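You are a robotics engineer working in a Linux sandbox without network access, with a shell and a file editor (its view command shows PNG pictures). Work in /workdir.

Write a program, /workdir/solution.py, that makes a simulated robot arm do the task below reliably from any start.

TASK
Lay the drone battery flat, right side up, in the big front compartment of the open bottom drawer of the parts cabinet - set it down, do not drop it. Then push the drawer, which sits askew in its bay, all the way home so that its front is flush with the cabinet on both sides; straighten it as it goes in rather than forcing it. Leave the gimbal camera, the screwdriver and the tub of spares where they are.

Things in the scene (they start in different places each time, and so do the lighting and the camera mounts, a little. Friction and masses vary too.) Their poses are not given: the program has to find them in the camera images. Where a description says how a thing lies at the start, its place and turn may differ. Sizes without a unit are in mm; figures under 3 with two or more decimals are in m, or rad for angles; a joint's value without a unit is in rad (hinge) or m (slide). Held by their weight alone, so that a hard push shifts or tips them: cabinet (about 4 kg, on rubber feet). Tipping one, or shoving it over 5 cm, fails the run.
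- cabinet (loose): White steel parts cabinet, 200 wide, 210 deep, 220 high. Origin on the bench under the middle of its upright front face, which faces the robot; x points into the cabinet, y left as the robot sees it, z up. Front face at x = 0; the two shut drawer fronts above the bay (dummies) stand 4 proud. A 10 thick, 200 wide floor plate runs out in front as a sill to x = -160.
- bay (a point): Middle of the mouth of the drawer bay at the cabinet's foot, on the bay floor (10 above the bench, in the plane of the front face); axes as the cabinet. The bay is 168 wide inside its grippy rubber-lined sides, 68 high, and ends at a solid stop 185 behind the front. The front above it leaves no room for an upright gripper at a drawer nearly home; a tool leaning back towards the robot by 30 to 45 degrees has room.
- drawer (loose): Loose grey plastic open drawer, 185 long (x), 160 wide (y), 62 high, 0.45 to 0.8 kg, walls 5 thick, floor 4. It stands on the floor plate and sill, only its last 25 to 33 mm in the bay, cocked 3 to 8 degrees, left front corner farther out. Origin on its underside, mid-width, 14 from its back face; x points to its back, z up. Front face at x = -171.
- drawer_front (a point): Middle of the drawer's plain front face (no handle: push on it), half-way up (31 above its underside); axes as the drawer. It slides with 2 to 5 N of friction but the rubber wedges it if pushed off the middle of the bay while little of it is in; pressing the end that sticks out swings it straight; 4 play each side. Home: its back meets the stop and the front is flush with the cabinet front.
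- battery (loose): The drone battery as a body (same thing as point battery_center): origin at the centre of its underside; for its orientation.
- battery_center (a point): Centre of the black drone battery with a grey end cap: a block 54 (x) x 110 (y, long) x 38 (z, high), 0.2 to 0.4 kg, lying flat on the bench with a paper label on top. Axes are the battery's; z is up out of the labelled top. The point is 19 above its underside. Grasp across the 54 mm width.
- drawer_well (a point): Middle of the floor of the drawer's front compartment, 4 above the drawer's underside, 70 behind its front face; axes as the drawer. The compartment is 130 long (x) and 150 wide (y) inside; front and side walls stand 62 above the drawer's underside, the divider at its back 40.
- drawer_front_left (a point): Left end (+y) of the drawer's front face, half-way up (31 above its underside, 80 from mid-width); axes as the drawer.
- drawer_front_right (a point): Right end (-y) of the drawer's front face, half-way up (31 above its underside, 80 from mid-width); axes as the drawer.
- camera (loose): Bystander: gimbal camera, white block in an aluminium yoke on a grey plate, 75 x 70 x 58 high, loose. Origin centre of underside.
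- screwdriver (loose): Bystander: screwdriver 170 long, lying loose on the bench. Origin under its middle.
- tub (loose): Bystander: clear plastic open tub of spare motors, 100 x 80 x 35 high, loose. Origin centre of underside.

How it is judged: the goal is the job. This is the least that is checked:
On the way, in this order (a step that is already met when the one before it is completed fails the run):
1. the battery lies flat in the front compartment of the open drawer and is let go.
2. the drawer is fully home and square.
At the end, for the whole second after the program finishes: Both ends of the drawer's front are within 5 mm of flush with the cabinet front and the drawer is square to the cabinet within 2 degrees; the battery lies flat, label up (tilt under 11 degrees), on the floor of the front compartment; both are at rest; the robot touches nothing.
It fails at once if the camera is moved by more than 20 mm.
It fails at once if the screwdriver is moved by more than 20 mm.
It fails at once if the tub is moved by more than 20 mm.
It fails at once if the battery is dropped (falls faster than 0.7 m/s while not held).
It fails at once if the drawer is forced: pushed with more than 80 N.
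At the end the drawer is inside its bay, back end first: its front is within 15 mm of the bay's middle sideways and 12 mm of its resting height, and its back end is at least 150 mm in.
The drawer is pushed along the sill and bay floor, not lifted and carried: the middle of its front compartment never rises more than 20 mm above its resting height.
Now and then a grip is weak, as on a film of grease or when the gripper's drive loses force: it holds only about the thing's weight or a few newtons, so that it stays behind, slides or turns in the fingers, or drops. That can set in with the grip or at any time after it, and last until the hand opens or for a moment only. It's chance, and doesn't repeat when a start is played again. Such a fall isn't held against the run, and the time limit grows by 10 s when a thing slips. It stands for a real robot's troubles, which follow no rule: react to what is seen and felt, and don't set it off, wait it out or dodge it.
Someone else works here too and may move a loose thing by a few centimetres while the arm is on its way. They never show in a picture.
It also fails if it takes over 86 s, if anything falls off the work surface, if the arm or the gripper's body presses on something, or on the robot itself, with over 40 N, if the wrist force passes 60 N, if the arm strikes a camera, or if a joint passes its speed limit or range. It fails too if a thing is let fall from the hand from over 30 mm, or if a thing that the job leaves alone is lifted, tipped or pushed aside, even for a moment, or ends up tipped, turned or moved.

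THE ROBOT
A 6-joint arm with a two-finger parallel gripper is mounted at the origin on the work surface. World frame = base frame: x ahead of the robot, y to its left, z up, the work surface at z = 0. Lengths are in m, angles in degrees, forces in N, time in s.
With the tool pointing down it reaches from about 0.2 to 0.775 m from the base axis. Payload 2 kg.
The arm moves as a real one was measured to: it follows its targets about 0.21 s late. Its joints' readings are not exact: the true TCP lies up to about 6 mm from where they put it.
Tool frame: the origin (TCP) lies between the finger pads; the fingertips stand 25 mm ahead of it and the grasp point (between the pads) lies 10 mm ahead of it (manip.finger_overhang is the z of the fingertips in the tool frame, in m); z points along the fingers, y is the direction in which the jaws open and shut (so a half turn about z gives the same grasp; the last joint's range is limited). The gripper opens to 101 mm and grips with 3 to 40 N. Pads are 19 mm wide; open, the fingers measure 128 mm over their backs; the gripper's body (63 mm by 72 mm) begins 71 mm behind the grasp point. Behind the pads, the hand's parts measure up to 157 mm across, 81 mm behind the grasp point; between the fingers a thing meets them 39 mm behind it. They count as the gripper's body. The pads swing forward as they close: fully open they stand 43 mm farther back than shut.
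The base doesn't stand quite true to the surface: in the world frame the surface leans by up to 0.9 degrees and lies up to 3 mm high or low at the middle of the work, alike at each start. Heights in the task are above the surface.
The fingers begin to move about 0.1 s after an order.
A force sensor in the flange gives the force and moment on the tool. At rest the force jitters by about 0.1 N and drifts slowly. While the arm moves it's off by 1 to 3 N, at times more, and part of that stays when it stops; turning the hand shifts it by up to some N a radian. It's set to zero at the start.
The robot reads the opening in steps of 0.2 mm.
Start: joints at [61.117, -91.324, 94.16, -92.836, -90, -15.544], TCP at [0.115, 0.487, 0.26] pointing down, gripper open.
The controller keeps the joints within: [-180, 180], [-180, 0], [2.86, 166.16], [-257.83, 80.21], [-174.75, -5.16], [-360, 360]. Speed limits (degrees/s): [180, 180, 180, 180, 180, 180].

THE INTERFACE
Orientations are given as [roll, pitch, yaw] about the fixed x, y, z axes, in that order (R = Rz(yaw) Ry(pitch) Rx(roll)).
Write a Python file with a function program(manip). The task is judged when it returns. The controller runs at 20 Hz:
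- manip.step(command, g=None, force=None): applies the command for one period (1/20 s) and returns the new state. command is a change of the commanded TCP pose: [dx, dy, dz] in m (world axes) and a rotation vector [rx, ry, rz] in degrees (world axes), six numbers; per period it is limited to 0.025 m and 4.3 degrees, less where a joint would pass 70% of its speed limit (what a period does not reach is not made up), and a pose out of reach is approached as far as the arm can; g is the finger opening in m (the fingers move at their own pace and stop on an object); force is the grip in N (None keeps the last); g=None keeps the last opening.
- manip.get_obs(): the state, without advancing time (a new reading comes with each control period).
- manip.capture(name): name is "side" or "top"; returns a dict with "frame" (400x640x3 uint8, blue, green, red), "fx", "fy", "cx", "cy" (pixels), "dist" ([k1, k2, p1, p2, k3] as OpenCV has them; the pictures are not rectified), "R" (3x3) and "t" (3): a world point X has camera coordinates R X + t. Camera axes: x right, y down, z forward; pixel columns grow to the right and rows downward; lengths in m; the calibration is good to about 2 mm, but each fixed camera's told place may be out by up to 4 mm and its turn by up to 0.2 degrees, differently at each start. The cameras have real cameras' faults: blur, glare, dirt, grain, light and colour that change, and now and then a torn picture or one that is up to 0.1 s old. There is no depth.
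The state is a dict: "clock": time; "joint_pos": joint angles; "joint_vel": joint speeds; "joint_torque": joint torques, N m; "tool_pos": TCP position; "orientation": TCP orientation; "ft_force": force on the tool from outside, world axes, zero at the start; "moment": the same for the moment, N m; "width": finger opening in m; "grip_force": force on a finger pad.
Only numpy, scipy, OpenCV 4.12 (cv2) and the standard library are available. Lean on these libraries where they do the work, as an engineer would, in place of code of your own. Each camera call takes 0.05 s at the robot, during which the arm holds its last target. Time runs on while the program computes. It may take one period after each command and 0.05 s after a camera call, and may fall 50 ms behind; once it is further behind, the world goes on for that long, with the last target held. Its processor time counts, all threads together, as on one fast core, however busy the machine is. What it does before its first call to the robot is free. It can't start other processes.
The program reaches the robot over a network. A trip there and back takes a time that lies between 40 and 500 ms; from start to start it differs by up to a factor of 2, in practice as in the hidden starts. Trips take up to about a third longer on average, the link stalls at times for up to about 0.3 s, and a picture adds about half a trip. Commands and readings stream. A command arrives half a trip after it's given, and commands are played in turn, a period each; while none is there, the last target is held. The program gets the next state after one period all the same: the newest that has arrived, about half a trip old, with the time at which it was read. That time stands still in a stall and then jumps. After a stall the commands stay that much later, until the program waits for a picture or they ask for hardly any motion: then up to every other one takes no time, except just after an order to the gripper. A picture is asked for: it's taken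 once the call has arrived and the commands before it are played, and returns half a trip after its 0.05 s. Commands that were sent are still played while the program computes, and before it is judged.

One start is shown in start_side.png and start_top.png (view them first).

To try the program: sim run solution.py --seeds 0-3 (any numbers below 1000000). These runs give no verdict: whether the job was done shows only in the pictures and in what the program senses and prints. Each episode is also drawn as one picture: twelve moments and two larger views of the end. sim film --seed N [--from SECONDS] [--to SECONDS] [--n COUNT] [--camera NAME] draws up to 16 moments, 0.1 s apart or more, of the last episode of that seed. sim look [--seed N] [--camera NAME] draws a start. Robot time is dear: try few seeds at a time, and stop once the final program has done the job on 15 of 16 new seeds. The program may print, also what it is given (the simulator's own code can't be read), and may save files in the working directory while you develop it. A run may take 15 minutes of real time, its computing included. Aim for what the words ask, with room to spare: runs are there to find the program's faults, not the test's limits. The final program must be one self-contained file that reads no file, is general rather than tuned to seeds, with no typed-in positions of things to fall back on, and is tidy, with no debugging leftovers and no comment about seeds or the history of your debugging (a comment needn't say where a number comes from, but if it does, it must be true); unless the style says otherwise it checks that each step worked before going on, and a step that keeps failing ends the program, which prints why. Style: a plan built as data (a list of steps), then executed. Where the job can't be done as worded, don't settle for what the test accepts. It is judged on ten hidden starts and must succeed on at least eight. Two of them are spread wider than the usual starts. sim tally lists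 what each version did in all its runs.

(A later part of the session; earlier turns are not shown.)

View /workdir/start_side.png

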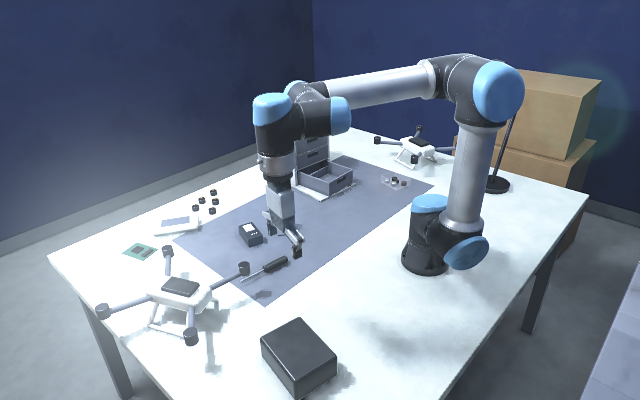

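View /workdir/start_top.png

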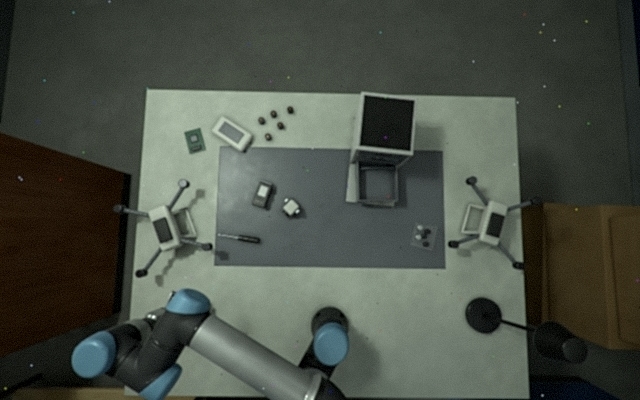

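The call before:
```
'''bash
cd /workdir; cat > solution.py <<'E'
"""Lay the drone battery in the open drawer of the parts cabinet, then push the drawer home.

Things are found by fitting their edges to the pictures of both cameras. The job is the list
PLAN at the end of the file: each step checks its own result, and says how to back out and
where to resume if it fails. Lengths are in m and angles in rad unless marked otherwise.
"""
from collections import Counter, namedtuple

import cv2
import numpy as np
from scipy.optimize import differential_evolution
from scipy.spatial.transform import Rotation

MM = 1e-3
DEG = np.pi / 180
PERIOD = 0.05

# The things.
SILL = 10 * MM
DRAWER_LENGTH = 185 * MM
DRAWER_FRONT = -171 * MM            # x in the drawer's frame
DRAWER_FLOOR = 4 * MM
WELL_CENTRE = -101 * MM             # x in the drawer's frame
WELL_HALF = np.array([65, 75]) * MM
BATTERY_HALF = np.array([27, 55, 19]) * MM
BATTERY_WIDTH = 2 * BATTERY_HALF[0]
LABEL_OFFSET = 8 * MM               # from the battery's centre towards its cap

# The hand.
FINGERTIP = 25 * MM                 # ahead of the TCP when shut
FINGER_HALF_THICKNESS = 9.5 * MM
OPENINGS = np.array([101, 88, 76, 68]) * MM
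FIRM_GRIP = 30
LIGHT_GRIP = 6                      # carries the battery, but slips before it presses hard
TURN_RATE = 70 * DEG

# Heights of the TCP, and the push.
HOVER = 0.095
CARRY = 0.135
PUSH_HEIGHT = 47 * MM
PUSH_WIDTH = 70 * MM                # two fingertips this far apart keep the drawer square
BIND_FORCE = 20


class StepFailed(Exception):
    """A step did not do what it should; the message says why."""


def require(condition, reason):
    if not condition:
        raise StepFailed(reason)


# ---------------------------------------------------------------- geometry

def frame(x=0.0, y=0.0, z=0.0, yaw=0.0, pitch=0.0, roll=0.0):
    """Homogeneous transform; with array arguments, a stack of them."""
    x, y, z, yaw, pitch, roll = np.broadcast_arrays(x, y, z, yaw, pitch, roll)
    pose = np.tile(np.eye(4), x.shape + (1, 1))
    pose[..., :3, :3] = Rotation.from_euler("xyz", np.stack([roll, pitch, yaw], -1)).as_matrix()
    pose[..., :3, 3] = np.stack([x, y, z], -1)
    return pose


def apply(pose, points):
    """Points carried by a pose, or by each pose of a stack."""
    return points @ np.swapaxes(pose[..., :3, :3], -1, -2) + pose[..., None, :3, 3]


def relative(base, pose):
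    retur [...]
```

```text
            drw [675.0, -66.2, 10.0, -4.6] [(0.64, 379), (1.27, 349)] [-156.1, -17.1, 10.0, 5.8] 1
            bat [674.9, 243.1, 19.0, -174.5] [(1.58, 213), (1.76, 242)] [742, 537, 246, 193, 203, 105, 83, 9, 129, 94]
0 0.5916782389999999
            drw [685.5, -125.1, 10.0, 11.0] [(0.72, 409), (1.14, 318)] [-159.0, -15.0, 10.0, 5.2] 1
            bat [477.1, 118.5, 19.0, 34.9] [(1.87, 210), (1.99, 179)] [748, 638, 14, 9, 11, 5, 267, 249, 105, 75]
1 0.6894854549999998
            drw [667.6, -133.1, 10.0, -5.7] [(0.91, 413), (1.16, 336)] [-156.7, -10.0, 10.0, 3.5] 1
            bat [537.6, 399.4, 19.0, 44.2] [(1.6, 246), (1.76, 204)] [15, 3, 713, 618, 340, 229, 93, 70, 171, 102]
2 0.6018216919999997
            drw [705.0, -111.5, 10.0, 2.7] [(0.67, 417), (1.22, 330)] [-161.5, -12.2, 10.0, 3.6] 1
            bat [508.5, 334.7, 19.0, 165.0] [(1.76, 211), (1.74, 267)] [833, 650, 256, 232, 30, 5, 112, 107, 110, 58]
3 0.6062672240000002
            drw [576.5, -252.4, 10.0, -5.5] [(0.62, 417), (1.21, 339)] [-160.4, -12.8, 10.0, 3.4] 1
            bat [388.4, 230.9, 19.0, -129.1] [(1.86, 213), (1.83, 256)] [824, 646, 265, 232, 321, 232, 60, 40, 154, 122]
4 0.6085222739999998
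            drw [662.1, -163.9, 10.0, -1.9] [(0.75, 419), (1.17, 331)] [-159.8, -10.2, 10.0, 4.0] 1
            bat [659.7, 200.3, 19.0, -30.8] [(1.45, 241), (1.72, 199)] [676, 526, 9, 3, 212, 183, 22, 9, 70, 75]
5 0.6548738319999998
            drw [633.3, -197.3, 10.0, 0.1] [(0.42, 417), (1.14, 333)] [-159.2, -12.6, 10.0, 4.1] 1
            bat [611.4, 277.4, 19.0, -5.7] [(1.71, 243), (2.2, 214)] [867, 695, 17, 12, 69, 44, 269, 261, 194, 170]
6 0.644516608
            drw [638.7, -204.8, 10.0, -0.7] [(0.83, 420), (1.31, 331)] [-160.1, -18.8, 10.0, 6.2] 1
            bat [484.2, 159.0, 19.0, 162.0] [(1.78, 213), (1.55, 248)] [758, 589, 37, 13, 26, 12, 294, 232, 131, 54]
7 0.6167242679999996
seed 1: ran (76.78 s, 2.09 s of it while the program computed)
  peaks (forces smoothed over 0.04 s; joint_speed as a share of its limit): {'wrist_N': 22.02, 'joint_speed': 0.57}
  printed:
      0.0 s: survey
                cab [674.3, -126.9, 0.0, 5.7] [(2.59, 596), (2.4, 496)] [ 0.842 -0.674]
                drw [685.6, -124.7, 10.0, 11.1] [(0.73, 409), (1.1, 318)] [-158.8, -14.9, 10.0, 5.3] 1
                bat [476.8, 118.6, 19.0, 35.6] [(1.84, 210), (1.98, 178)] [738, 641, 266, 248, 197, 114, 92, 53, 100, 78]
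      2.8 s: reach over the battery
                rooms [168. 168. 168. 168.]
                bat [477.1, 118.7, 19.0, 35.7] [(0.15, 11), (1.96, 178)]
      6.4 s: grip it
                grip 0.053 31.44
      9.0 s: lift it
                slip [480.1, 114.8, 116.6, 35.7] [(0.39, 21), (2.41, 129)] [-4.9 -2.4 -3.2  0.2] 342 [-7.7 -3.9 -3.3  1.1] 343
     11.2 s: carry it to the drawer
                cab [674.3, -126.9, 0.0, 5.8] [(2.74, 477), (2.44, 464)]
                drw [685.4, -124.8, 10.0, 11.0] [(0.97, 135), (1.08, 311)] [-159.1, -14.6, 10.0, 5.2] 1
                slip [566.9, -149.1, 115.7, 11.1] [(0.0, 0), (2.52, 101)] [-3.1 -3.3 -3.4 -1.3] 254 [ 1.  -1.2 -2.8 -3.6] 254
     14.2 s: set it down
                down True 1.954 2.214 11.406
     20.5 s: check how it lies
                cab [674.3, -126.9, 0.0, 5.8] [(2.58, 596), (2.38, 492)]
                drw [684.2, -125.5, 10.0, 10.9] [(0.88, 422), (1.01, 269)] [-160.4, -14.8, 10.0, 5.1] 1
                bat [589.8, -144.8, 33.0, 10.7] [(1.53, 211), (1.6, 137)]
                stowed [4.7, -1.1, 0.0, -0.2]
     24.2 s: straighten the drawer
                cab [674.3, -126.9, 0.0, 5.8] [(2.62, 568), (2.42, 496)]
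                drw [705.8, -123.9, 10.0, 7.0] [(0.64, 236), (1.4, 195)] [-139.4, -3.8, 10.0, 1.2] 1
                tip [ -6.562 -13.805]
     29.4 s: push it home
                home True [ 9.843 -0.239 -5.208] 4.356 [-4.0, 0.2, -3.0, 0.0]
     36.7 s: check that it is flush
                cab [674.8, -127.1, 0.0, 5.8] [(2.57, 605), (2.42, 496)]
                drw [841.1, -110.6, 10.0, 3.9] [(1.21, 124), (0.97, 135)] [-3.8, 5.2, 10.0, -1.8] 1
                ends [-1.202 -6.332]
             failed: the drawer's front is not flush
     40.4 s: face the drawer
                cab [675.0, -127.3, 0.0, 5.8] [(2.6, 573), (2.41, 471)]
                drw [843.9, -109.7, 10.0, 4.5] [(0.73, 145), (0.96, 107)] [-1.2, 4.4, 10.0, -1.4] 1
     44.1 s: straighten the drawer
                cab [675.0, -127.0, 0.0, 5.8] [(2.61, 575), (2.42, 482)]
                drw [840.2, -110.6, 10.0, 5.9] [(1.36, 95), (0.57, 53)] [-5.0, -0.8, 10.0, 0.2] 1
                tip [0.    3.753]
     47.4 s: push it home
                home True [ 5.543 -1.013 -2.801] -0.486 [0.6, 1.1, 0.6, -0.0]
     54.7 s: check that it is flush
                cab [675.0, -127.0, 0.0, 5.8] [(2.59, 606), (2.42, 496)]
                drw [841.0, -110.6, 10.0, 3.9] [(1.16, 118), (0.99, 135)] [-4.1, 5.1, 10.0, -1.8] 1
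                ends [-1.561 -6.636]
             failed: the drawer's front is not flush
     58.4 s: face the drawer
                cab [675.0, -127.0, 0.0, 5.8] [(2.59, 573), (2.41, 471)]
                drw [843.6, -109.5, 10.0, 4.2] [(0.72, 145), (0.95, 108)] [-1.4, 5.3, 10.0, -1.6] 1
     62.2 s: straighten the drawer
                cab [675.0, -127.0, 0.0, 5.8] [(2.6, 575), (2.41, 482)]
                drw [839.8, -110.6, 10.0, 6.4] [(1.22, 99), (0.64, 55)] [-5.3, -2.2, 10.0, 0.7] 1
                tip [0.    3.148]
     65.5 s: push it home
                home True [ 4.807 -0.595 -1.914] -0.397 [0.6, 0.0, 0.6, 0.0]
     71.5 s: check that it is flush
                cab [675.0, -127.0, 0.0, 5.8] [(2.58, 606), (2.42, 496)]
                drw [840.6, -110.5, 10.0, 3.9] [(1.11, 118), (0.99, 135)] [-4.5, 5.5, 10.0, -1.9] 1
                ends [-1.808 -7.099]
             failed: the drawer's front is not flush
    Giving up: 'check that it is flush' failed 3 times, last because the drawer's front is not flush.
    REC 51989
seed 2: ran (46.84 s, 1.94 s of it while the program computed)
  peaks (forces smoothed over 0.04 s; joint_speed as a share of its limit): {'wrist_N': 33.42, 'joint_speed': 0.57}; upsets: ['battery was moved 19 mm at 5.8 s']
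  printed:
      0.0 s: survey
                cab [653.9, -131.2, 0.0, -9.3] [(2.36, 603), (2.4, 500)] [-1.145 -1.055]
                drw [668.2, -132.7, 10.0, -5.5] [(0.93, 413), (1.15, 336)] [-156.2, -10.6, 10.0, 3.8] 1
                bat [537.9, 399.5, 19.0, 44.1] [(1.6, 246), (1.76, 204)] [706, 620, 80, 63, 335, 222, 51, 5, 154, 79]
      3.0 s: reach over the battery
                rooms [37. 41. 42. 43.]
                bat [554.7, 390.7, 19.0, 43.5] [(0.0, 0), (1.74, 201)]
                rooms [34. 39. 40. 41.]
                bat [554.8, 390.7, 19.0, 43.7] [(0.0, 0), (1.73, 201)]
      9.3 s: grip it
                grip 0.053 33.426
     12.0 s: lift it
                slip [556.1, 394.9, 119.6, 43.7] [(0.0, 0), (1.66, 138)] [ 2.1  0.6 -1.3  3.9] 230 [14.1  7.5 -0.8  0.6] 230
     14.5 s: carry it to the drawer
                cab [654.2, -130.3, 0.0, -9.4] [(2.49, 435), (2.37, 433)]
                drw [665.2, -133.7, 10.0, -6.6] [(0.95, 160), (1.15, 324)] [-159.3, -10.1, 10.0, 2.9] 1
                slip [550.5, -115.0, 117.6, -5.5] [(0.02, 4), (2.25, 121)] [ 5.  -1.4 -5.   1.2] 275 [ 9.6  2.  -4.9 -4. ] 283
     18.8 s: set it down
                down True 2.124 1.957 11.568
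     25.3 s: check how it lies
                cab [653.4, -131.2, 0.0, -9.3] [(2.45, 584), (2.26, 500)]
                drw [667.5, -132.4, 10.0, -5.7] [(0.98, 426), (1.06, 236)] [-156.6, -9.5, 10.0, 3.6] 1
                bat [573.4, -119.4, 33.0, -10.4] [(1.78, 210), (1.39, 138)]
                stowed [6.1, 3.6, 0.0, -4.7]
     29.3 s: straighten the drawer
                cab [654.0, -131.3, 0.0, -9.2] [(2.51, 569), (2.49, 476)]
                drw [691.8, -137.2, 10.0, -8.5] [(0.57, 266), (1.52, 208)] [-132.7, -2.1, 10.0, 0.8] 1
                tip [  1.028 -12.1  ]
     34.4 s: push it home
                home True [11.97  -0.477 -7.394] 3.778 [-4.0, 0.1, -3.1, -0.0]
     41.6 s: check that it is flush
                cab [654.7, -131.8, 0.0, -9.2] [(2.48, 603), (2.49, 499)]
                drw [823.4, -158.8, 10.0, -10.3] [(0.88, 163), (0.84, 151)] [-0.2, 3.5, 10.0, -1.1] 1
                ends [ 1.313 -1.68 ]
    Done: the battery lies in the drawer and the drawer is home.
    REC 23583
seed 3: ran (70.29 s, 2.61 s of it while the program computed)
  peaks (forces smoothed over 0.04 s; joint_speed as a share of its limit): {'wrist_N': 33.43, 'joint_speed': 0.52}; upsets: ['battery was moved 25 mm at 5.2 s']
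  printed:
      0.0 s: survey
                cab [695.8, -110.2, 0.0, -0.9] [(2.49, 613), (2.29, 495)] [-0.321 -1.398]
                drw [704.9, -111.6, 10.0, 2.7] [(0.68, 417), (1.23, 330)] [-161.5, -11.7, 10.0, 3.5] 1
                bat [508.4, 334.4, 19.0, 164.6] [(1.76, 211), (1.73, 267)] [829, 642, 261, 235, 124, 79, 116, 110, 106, 57]
      3.0 s: reach over the battery
                rooms [66. 64. 63. 62.]
                bat [495.7, 356.0, 19.0, 165.2] [(0.0, 0), (1.78, 271)]
                rooms [81. 80. 80. 80.]
                bat [495.7, 356.0, 19.0, 165.2] [(0.0, 0), (1.79, 271)]
      9.1 s: grip it
                grip 0.053 32.67
     11.8 s: lift it
                slip [495.1, 354.8, 115.8, 165.2] [(0.0, 0), (1.8, 193)] [ 1.4 -3.2  1.4  0.2] 348 [ 0.  -1.1  1.3  3.9] 349
     14.3 s: carry it to the drawer
                cab [696.5, -109.4, 0.0, -1.0] [(2.59, 452), (2.33, 445)]
                drw [702.9, -108.7, 10.0, 2.5] [(0.67, 153), (1.01, 321)] [-164.3, -9.6, 10.0, 3.5] 1
                slip [581.2, -116.7, 115.5, -177.3] [(0.07, 9), (1.03, 150)] [ 0.6 -3.5  0.3  3.9] 160 [-19.5  -7.6  33.7   4. ] 201
     18.5 s: set it down
                down True 2.918 2.736 10.533
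     25.0 s: check how it lies
                cab [696.1, -110.0, 0.0, -1.0] [(2.52, 575), (2.26, 493)]
                drw [704.8, -111.2, 10.0, 2.9] [(0.78, 430), (0.99, 250)] [-161.8, -12.7, 10.0, 3.9] 1
                bat [605.8, -109.4, 33.0, -177.7] [(1.52, 242), (1.35, 114)]
                stowed [2.2, 6.9, 0.0, 179.4]
     29.0 s: straighten the drawer
                cab [696.1, -110.3, 0.0, -0.8] [(2.52, 575), (2.27, 495)]
                drw [731.3, -111.5, 10.0, -0.4] [(0.63, 270), (1.39, 212)] [-135.8, -1.8, 10.0, 0.4] 1
                tip [ -0.226 -11.832]
     34.5 s: push it home
                home True [ 8.951  0.268 -6.692] 3.345 [2.3, -0.1, -1.9, -0.0]
     42.9 s: check that it is flush
                cab [696.9, -110.3, 0.0, -0.7] [(2.49, 613), (2.34, 495)]
                drw [855.1, -111.7, 10.0, -3.1] [(0.31, 151), (1.09, 145)] [-12.7, 7.6, 10.0, -2.3] 2
                ends [ -9.398 -15.905]
             failed: the drawer's front is not flush
     47.0 s: face the drawer
                cab [696.9, -110.9, 0.0, -0.6] [(2.51, 576), (2.31, 457)]
                drw [865.9, -112.0, 10.0, -2.7] [(0.49, 159), (0.7, 104)] [-1.8, 7.1, 10.0, -2.1] 2
     51.0 s: straighten the drawer
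                cab [696.7, -110.9, 0.0, -0.7] [(2.49, 583), (2.34, 467)]
                drw [915.6, -112.8, 10.0, 2.3] [(1.26, 128), (-0.03, 91)] [48.2, -8.1, 10.0, 2.9] 2
                tip [ 0.    -0.911]
             failed: the drawer is still askew
     56.0 s: face the drawer
                cab [697.1, -110.3, 0.0, -0.9] [(2.48, 586), (2.32, 477)]
                drw [859.4, -112.2, 10.0, -3.1] [(0.76, 113), (0.72, 101)] [-8.5, 7.1, 10.0, -2.2] 1
     57.9 s: straighten the drawer
                cab [696.9, -110.7, 0.0, -0.6] [(2.5, 576), (2.34, 450)]
                drw [867.8, -111.6, 10.0, -3.0] [(0.47, 140), (0.85, 85)] [0.1, 8.2, 10.0, -2.4] 2
                tip [ 8.099 15.509]
             failed: the drawer is still askew
     62.7 s: face the drawer
                cab [696.9, -110.7, 0.0, -0.6] [(2.49, 581), (2.32, 471)]
                drw [913.6, -113.7, 10.0, 1.3] [(1.54, 108), (-0.43, 83)] [45.8, -6.3, 10.0, 1.9] 2
     64.7 s: straighten the drawer
             failed: the drawer is binding
    Giving up: 'straighten the drawer' failed 3 times, last because the drawer is binding.
    REC 47639
seed 4: ran (57.61 s, 2.17 s of it while the program computed)
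  peaks (forces smoothed over 0.04 s; joint_speed as a share of its limit): {'wrist_N': 40.8, 'joint_speed': 0.61}
  printed:
      0.0 s: survey
                cab [566.5, -248.0, 0.0, -8.9] [(2.18, 604), (2.39, 493)] [-1.39   0.219]
                drw [576.5, -252.4, 10.0, -5.7] [(0.63, 417), (1.25, 317)] [-160.1, -12.3, 10.0, 3.2] 1
                bat [388.3, 231.0, 19.0, -129.1] [(1.89, 213), (1.84, 256)] [841, 647, 78, 62, 286, 245, 284, 213, 139, 101]
      2.7 s: reach over the battery
                rooms [332. 335. 338. 341.]
                bat [389.0, 230.4, 19.0, -130.1] [(1.37, 52), (2.32, 205)]
      6.0 s: grip it
                grip 0.053 30.818
      8.6 s: lift it
                slip [390.1, 227.8, 117.1, -130.1] [(1.37, 51), (2.33, 181)] [ 2.5 -1.9  2.2  1.3] 531 [ 2.8 -2.3  1.9  1.3] 532
     10.7 s: carry it to the drawer
                cab [567.1, -248.6, 0.0, -9.0] [(2.16, 531), (2.46, 431)]
                drw [577.7, -250.3, 10.0, -5.9] [(0.81, 183), (1.34, 204)] [-160.0, -9.4, 10.0, 3.1] 1
                slip [453.5, -237.1, 115.0, 174.3] [(0.7, 52), (1.25, 129)] [-1.8 -3.9 -0.8  4. ] 217 [-23.4  -5.4  40.    4. ] 253
     14.4 s: set it down
                down True 2.705 2.916 11.294
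     20.5 s: check how it lies
                cab [566.6, -246.9, 0.0, -9.3] [(2.21, 594), (2.34, 483)]
                drw [577.6, -249.2, 10.0, -7.1] [(0.48, 430), (1.3, 213)] [-159.6, -7.0, 10.0, 2.2] 1
                bat [475.7, -241.1, 33.0, 176.6] [(1.46, 246), (1.59, 121)]
                stowed [-1.2, -4.6, 0.0, -176.3]
     24.0 s: straighten the drawer
                cab [566.9, -247.3, 0.0, -9.3] [(2.2, 565), (2.41, 483)]
                drw [589.5, -250.8, 10.0, -8.0] [(0.59, 255), (1.32, 179)] [-148.1, -3.6, 10.0, 1.2] 1
                tip [ -9.722 -10.887]
     28.5 s: push it home
                home True [14.225 -3.721 -9.957] 6.003 [-4.8, -0.0, -3.7, -0.0]
     35.8 s: check that it is flush
                cab [567.1, -248.1, 0.0, -8.9] [(2.2, 613), (2.36, 492)]
                drw [731.8, -274.0, 10.0, -11.0] [(0.97, 120), (0.98, 148)] [-4.2, 6.2, 10.0, -2.1] 1
                ends [-1.264 -7.104]
             failed: the drawer's front is not flush
     39.3 s: face the drawer
                cab [567.1, -247.9, 0.0, -9.0] [(2.2, 582), (2.33, 444)]
                drw [752.8, -278.0, 10.0, -8.0] [(0.72, 147), (1.06, 103)] [17.2, -3.6, 10.0, 1.0] 2
     42.7 s: straighten the drawer
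             failed: the drawer is binding
     46.0 s: face the drawer
                cab [568.5, -248.2, 0.0, -9.1] [(2.19, 589), (2.39, 462)]
                drw [727.3, -273.1, 10.0, -9.2] [(0.59, 120), (1.2, 88)] [-10.3, 0.8, 10.0, -0.1] 1
     47.4 s: straighten the drawer
                cab [568.5, -248.4, 0.0, -9.0] [(2.18, 588), (2.38, 445)]
                drw [736.7, -274.4, 10.0, -11.4] [(0.7, 154), (1.13, 80)] [-0.6, 7.8, 10.0, -2.4] 1
                tip [7.359 8.022]
             failed: the drawer is still askew
     51.2 s: face the drawer
                cab [568.6, -248.2, 0.0, -9.2] [(2.19, 585), (2.42, 458)]
                drw [770.8, -281.3, 10.0, -9.5] [(1.15, 116), (0.47, 95)] [33.9, 0.7, 10.0, -0.4] 2
     52.7 s: straighten the drawer
             failed: the drawer is binding
    Giving up: 'straighten the drawer' failed 3 times, last because the drawer is binding.
    REC 43482
seed 1 drawn, picture: /workdir/pics/film_16_1.png
seed 2 drawn, picture: /workdir/pics/film_16_2.png
seed 3 drawn, picture: /workdir/pics/film_16_3.png
seed 4 drawn, picture: /workdir/pics/film_16_4.png
4 run
```

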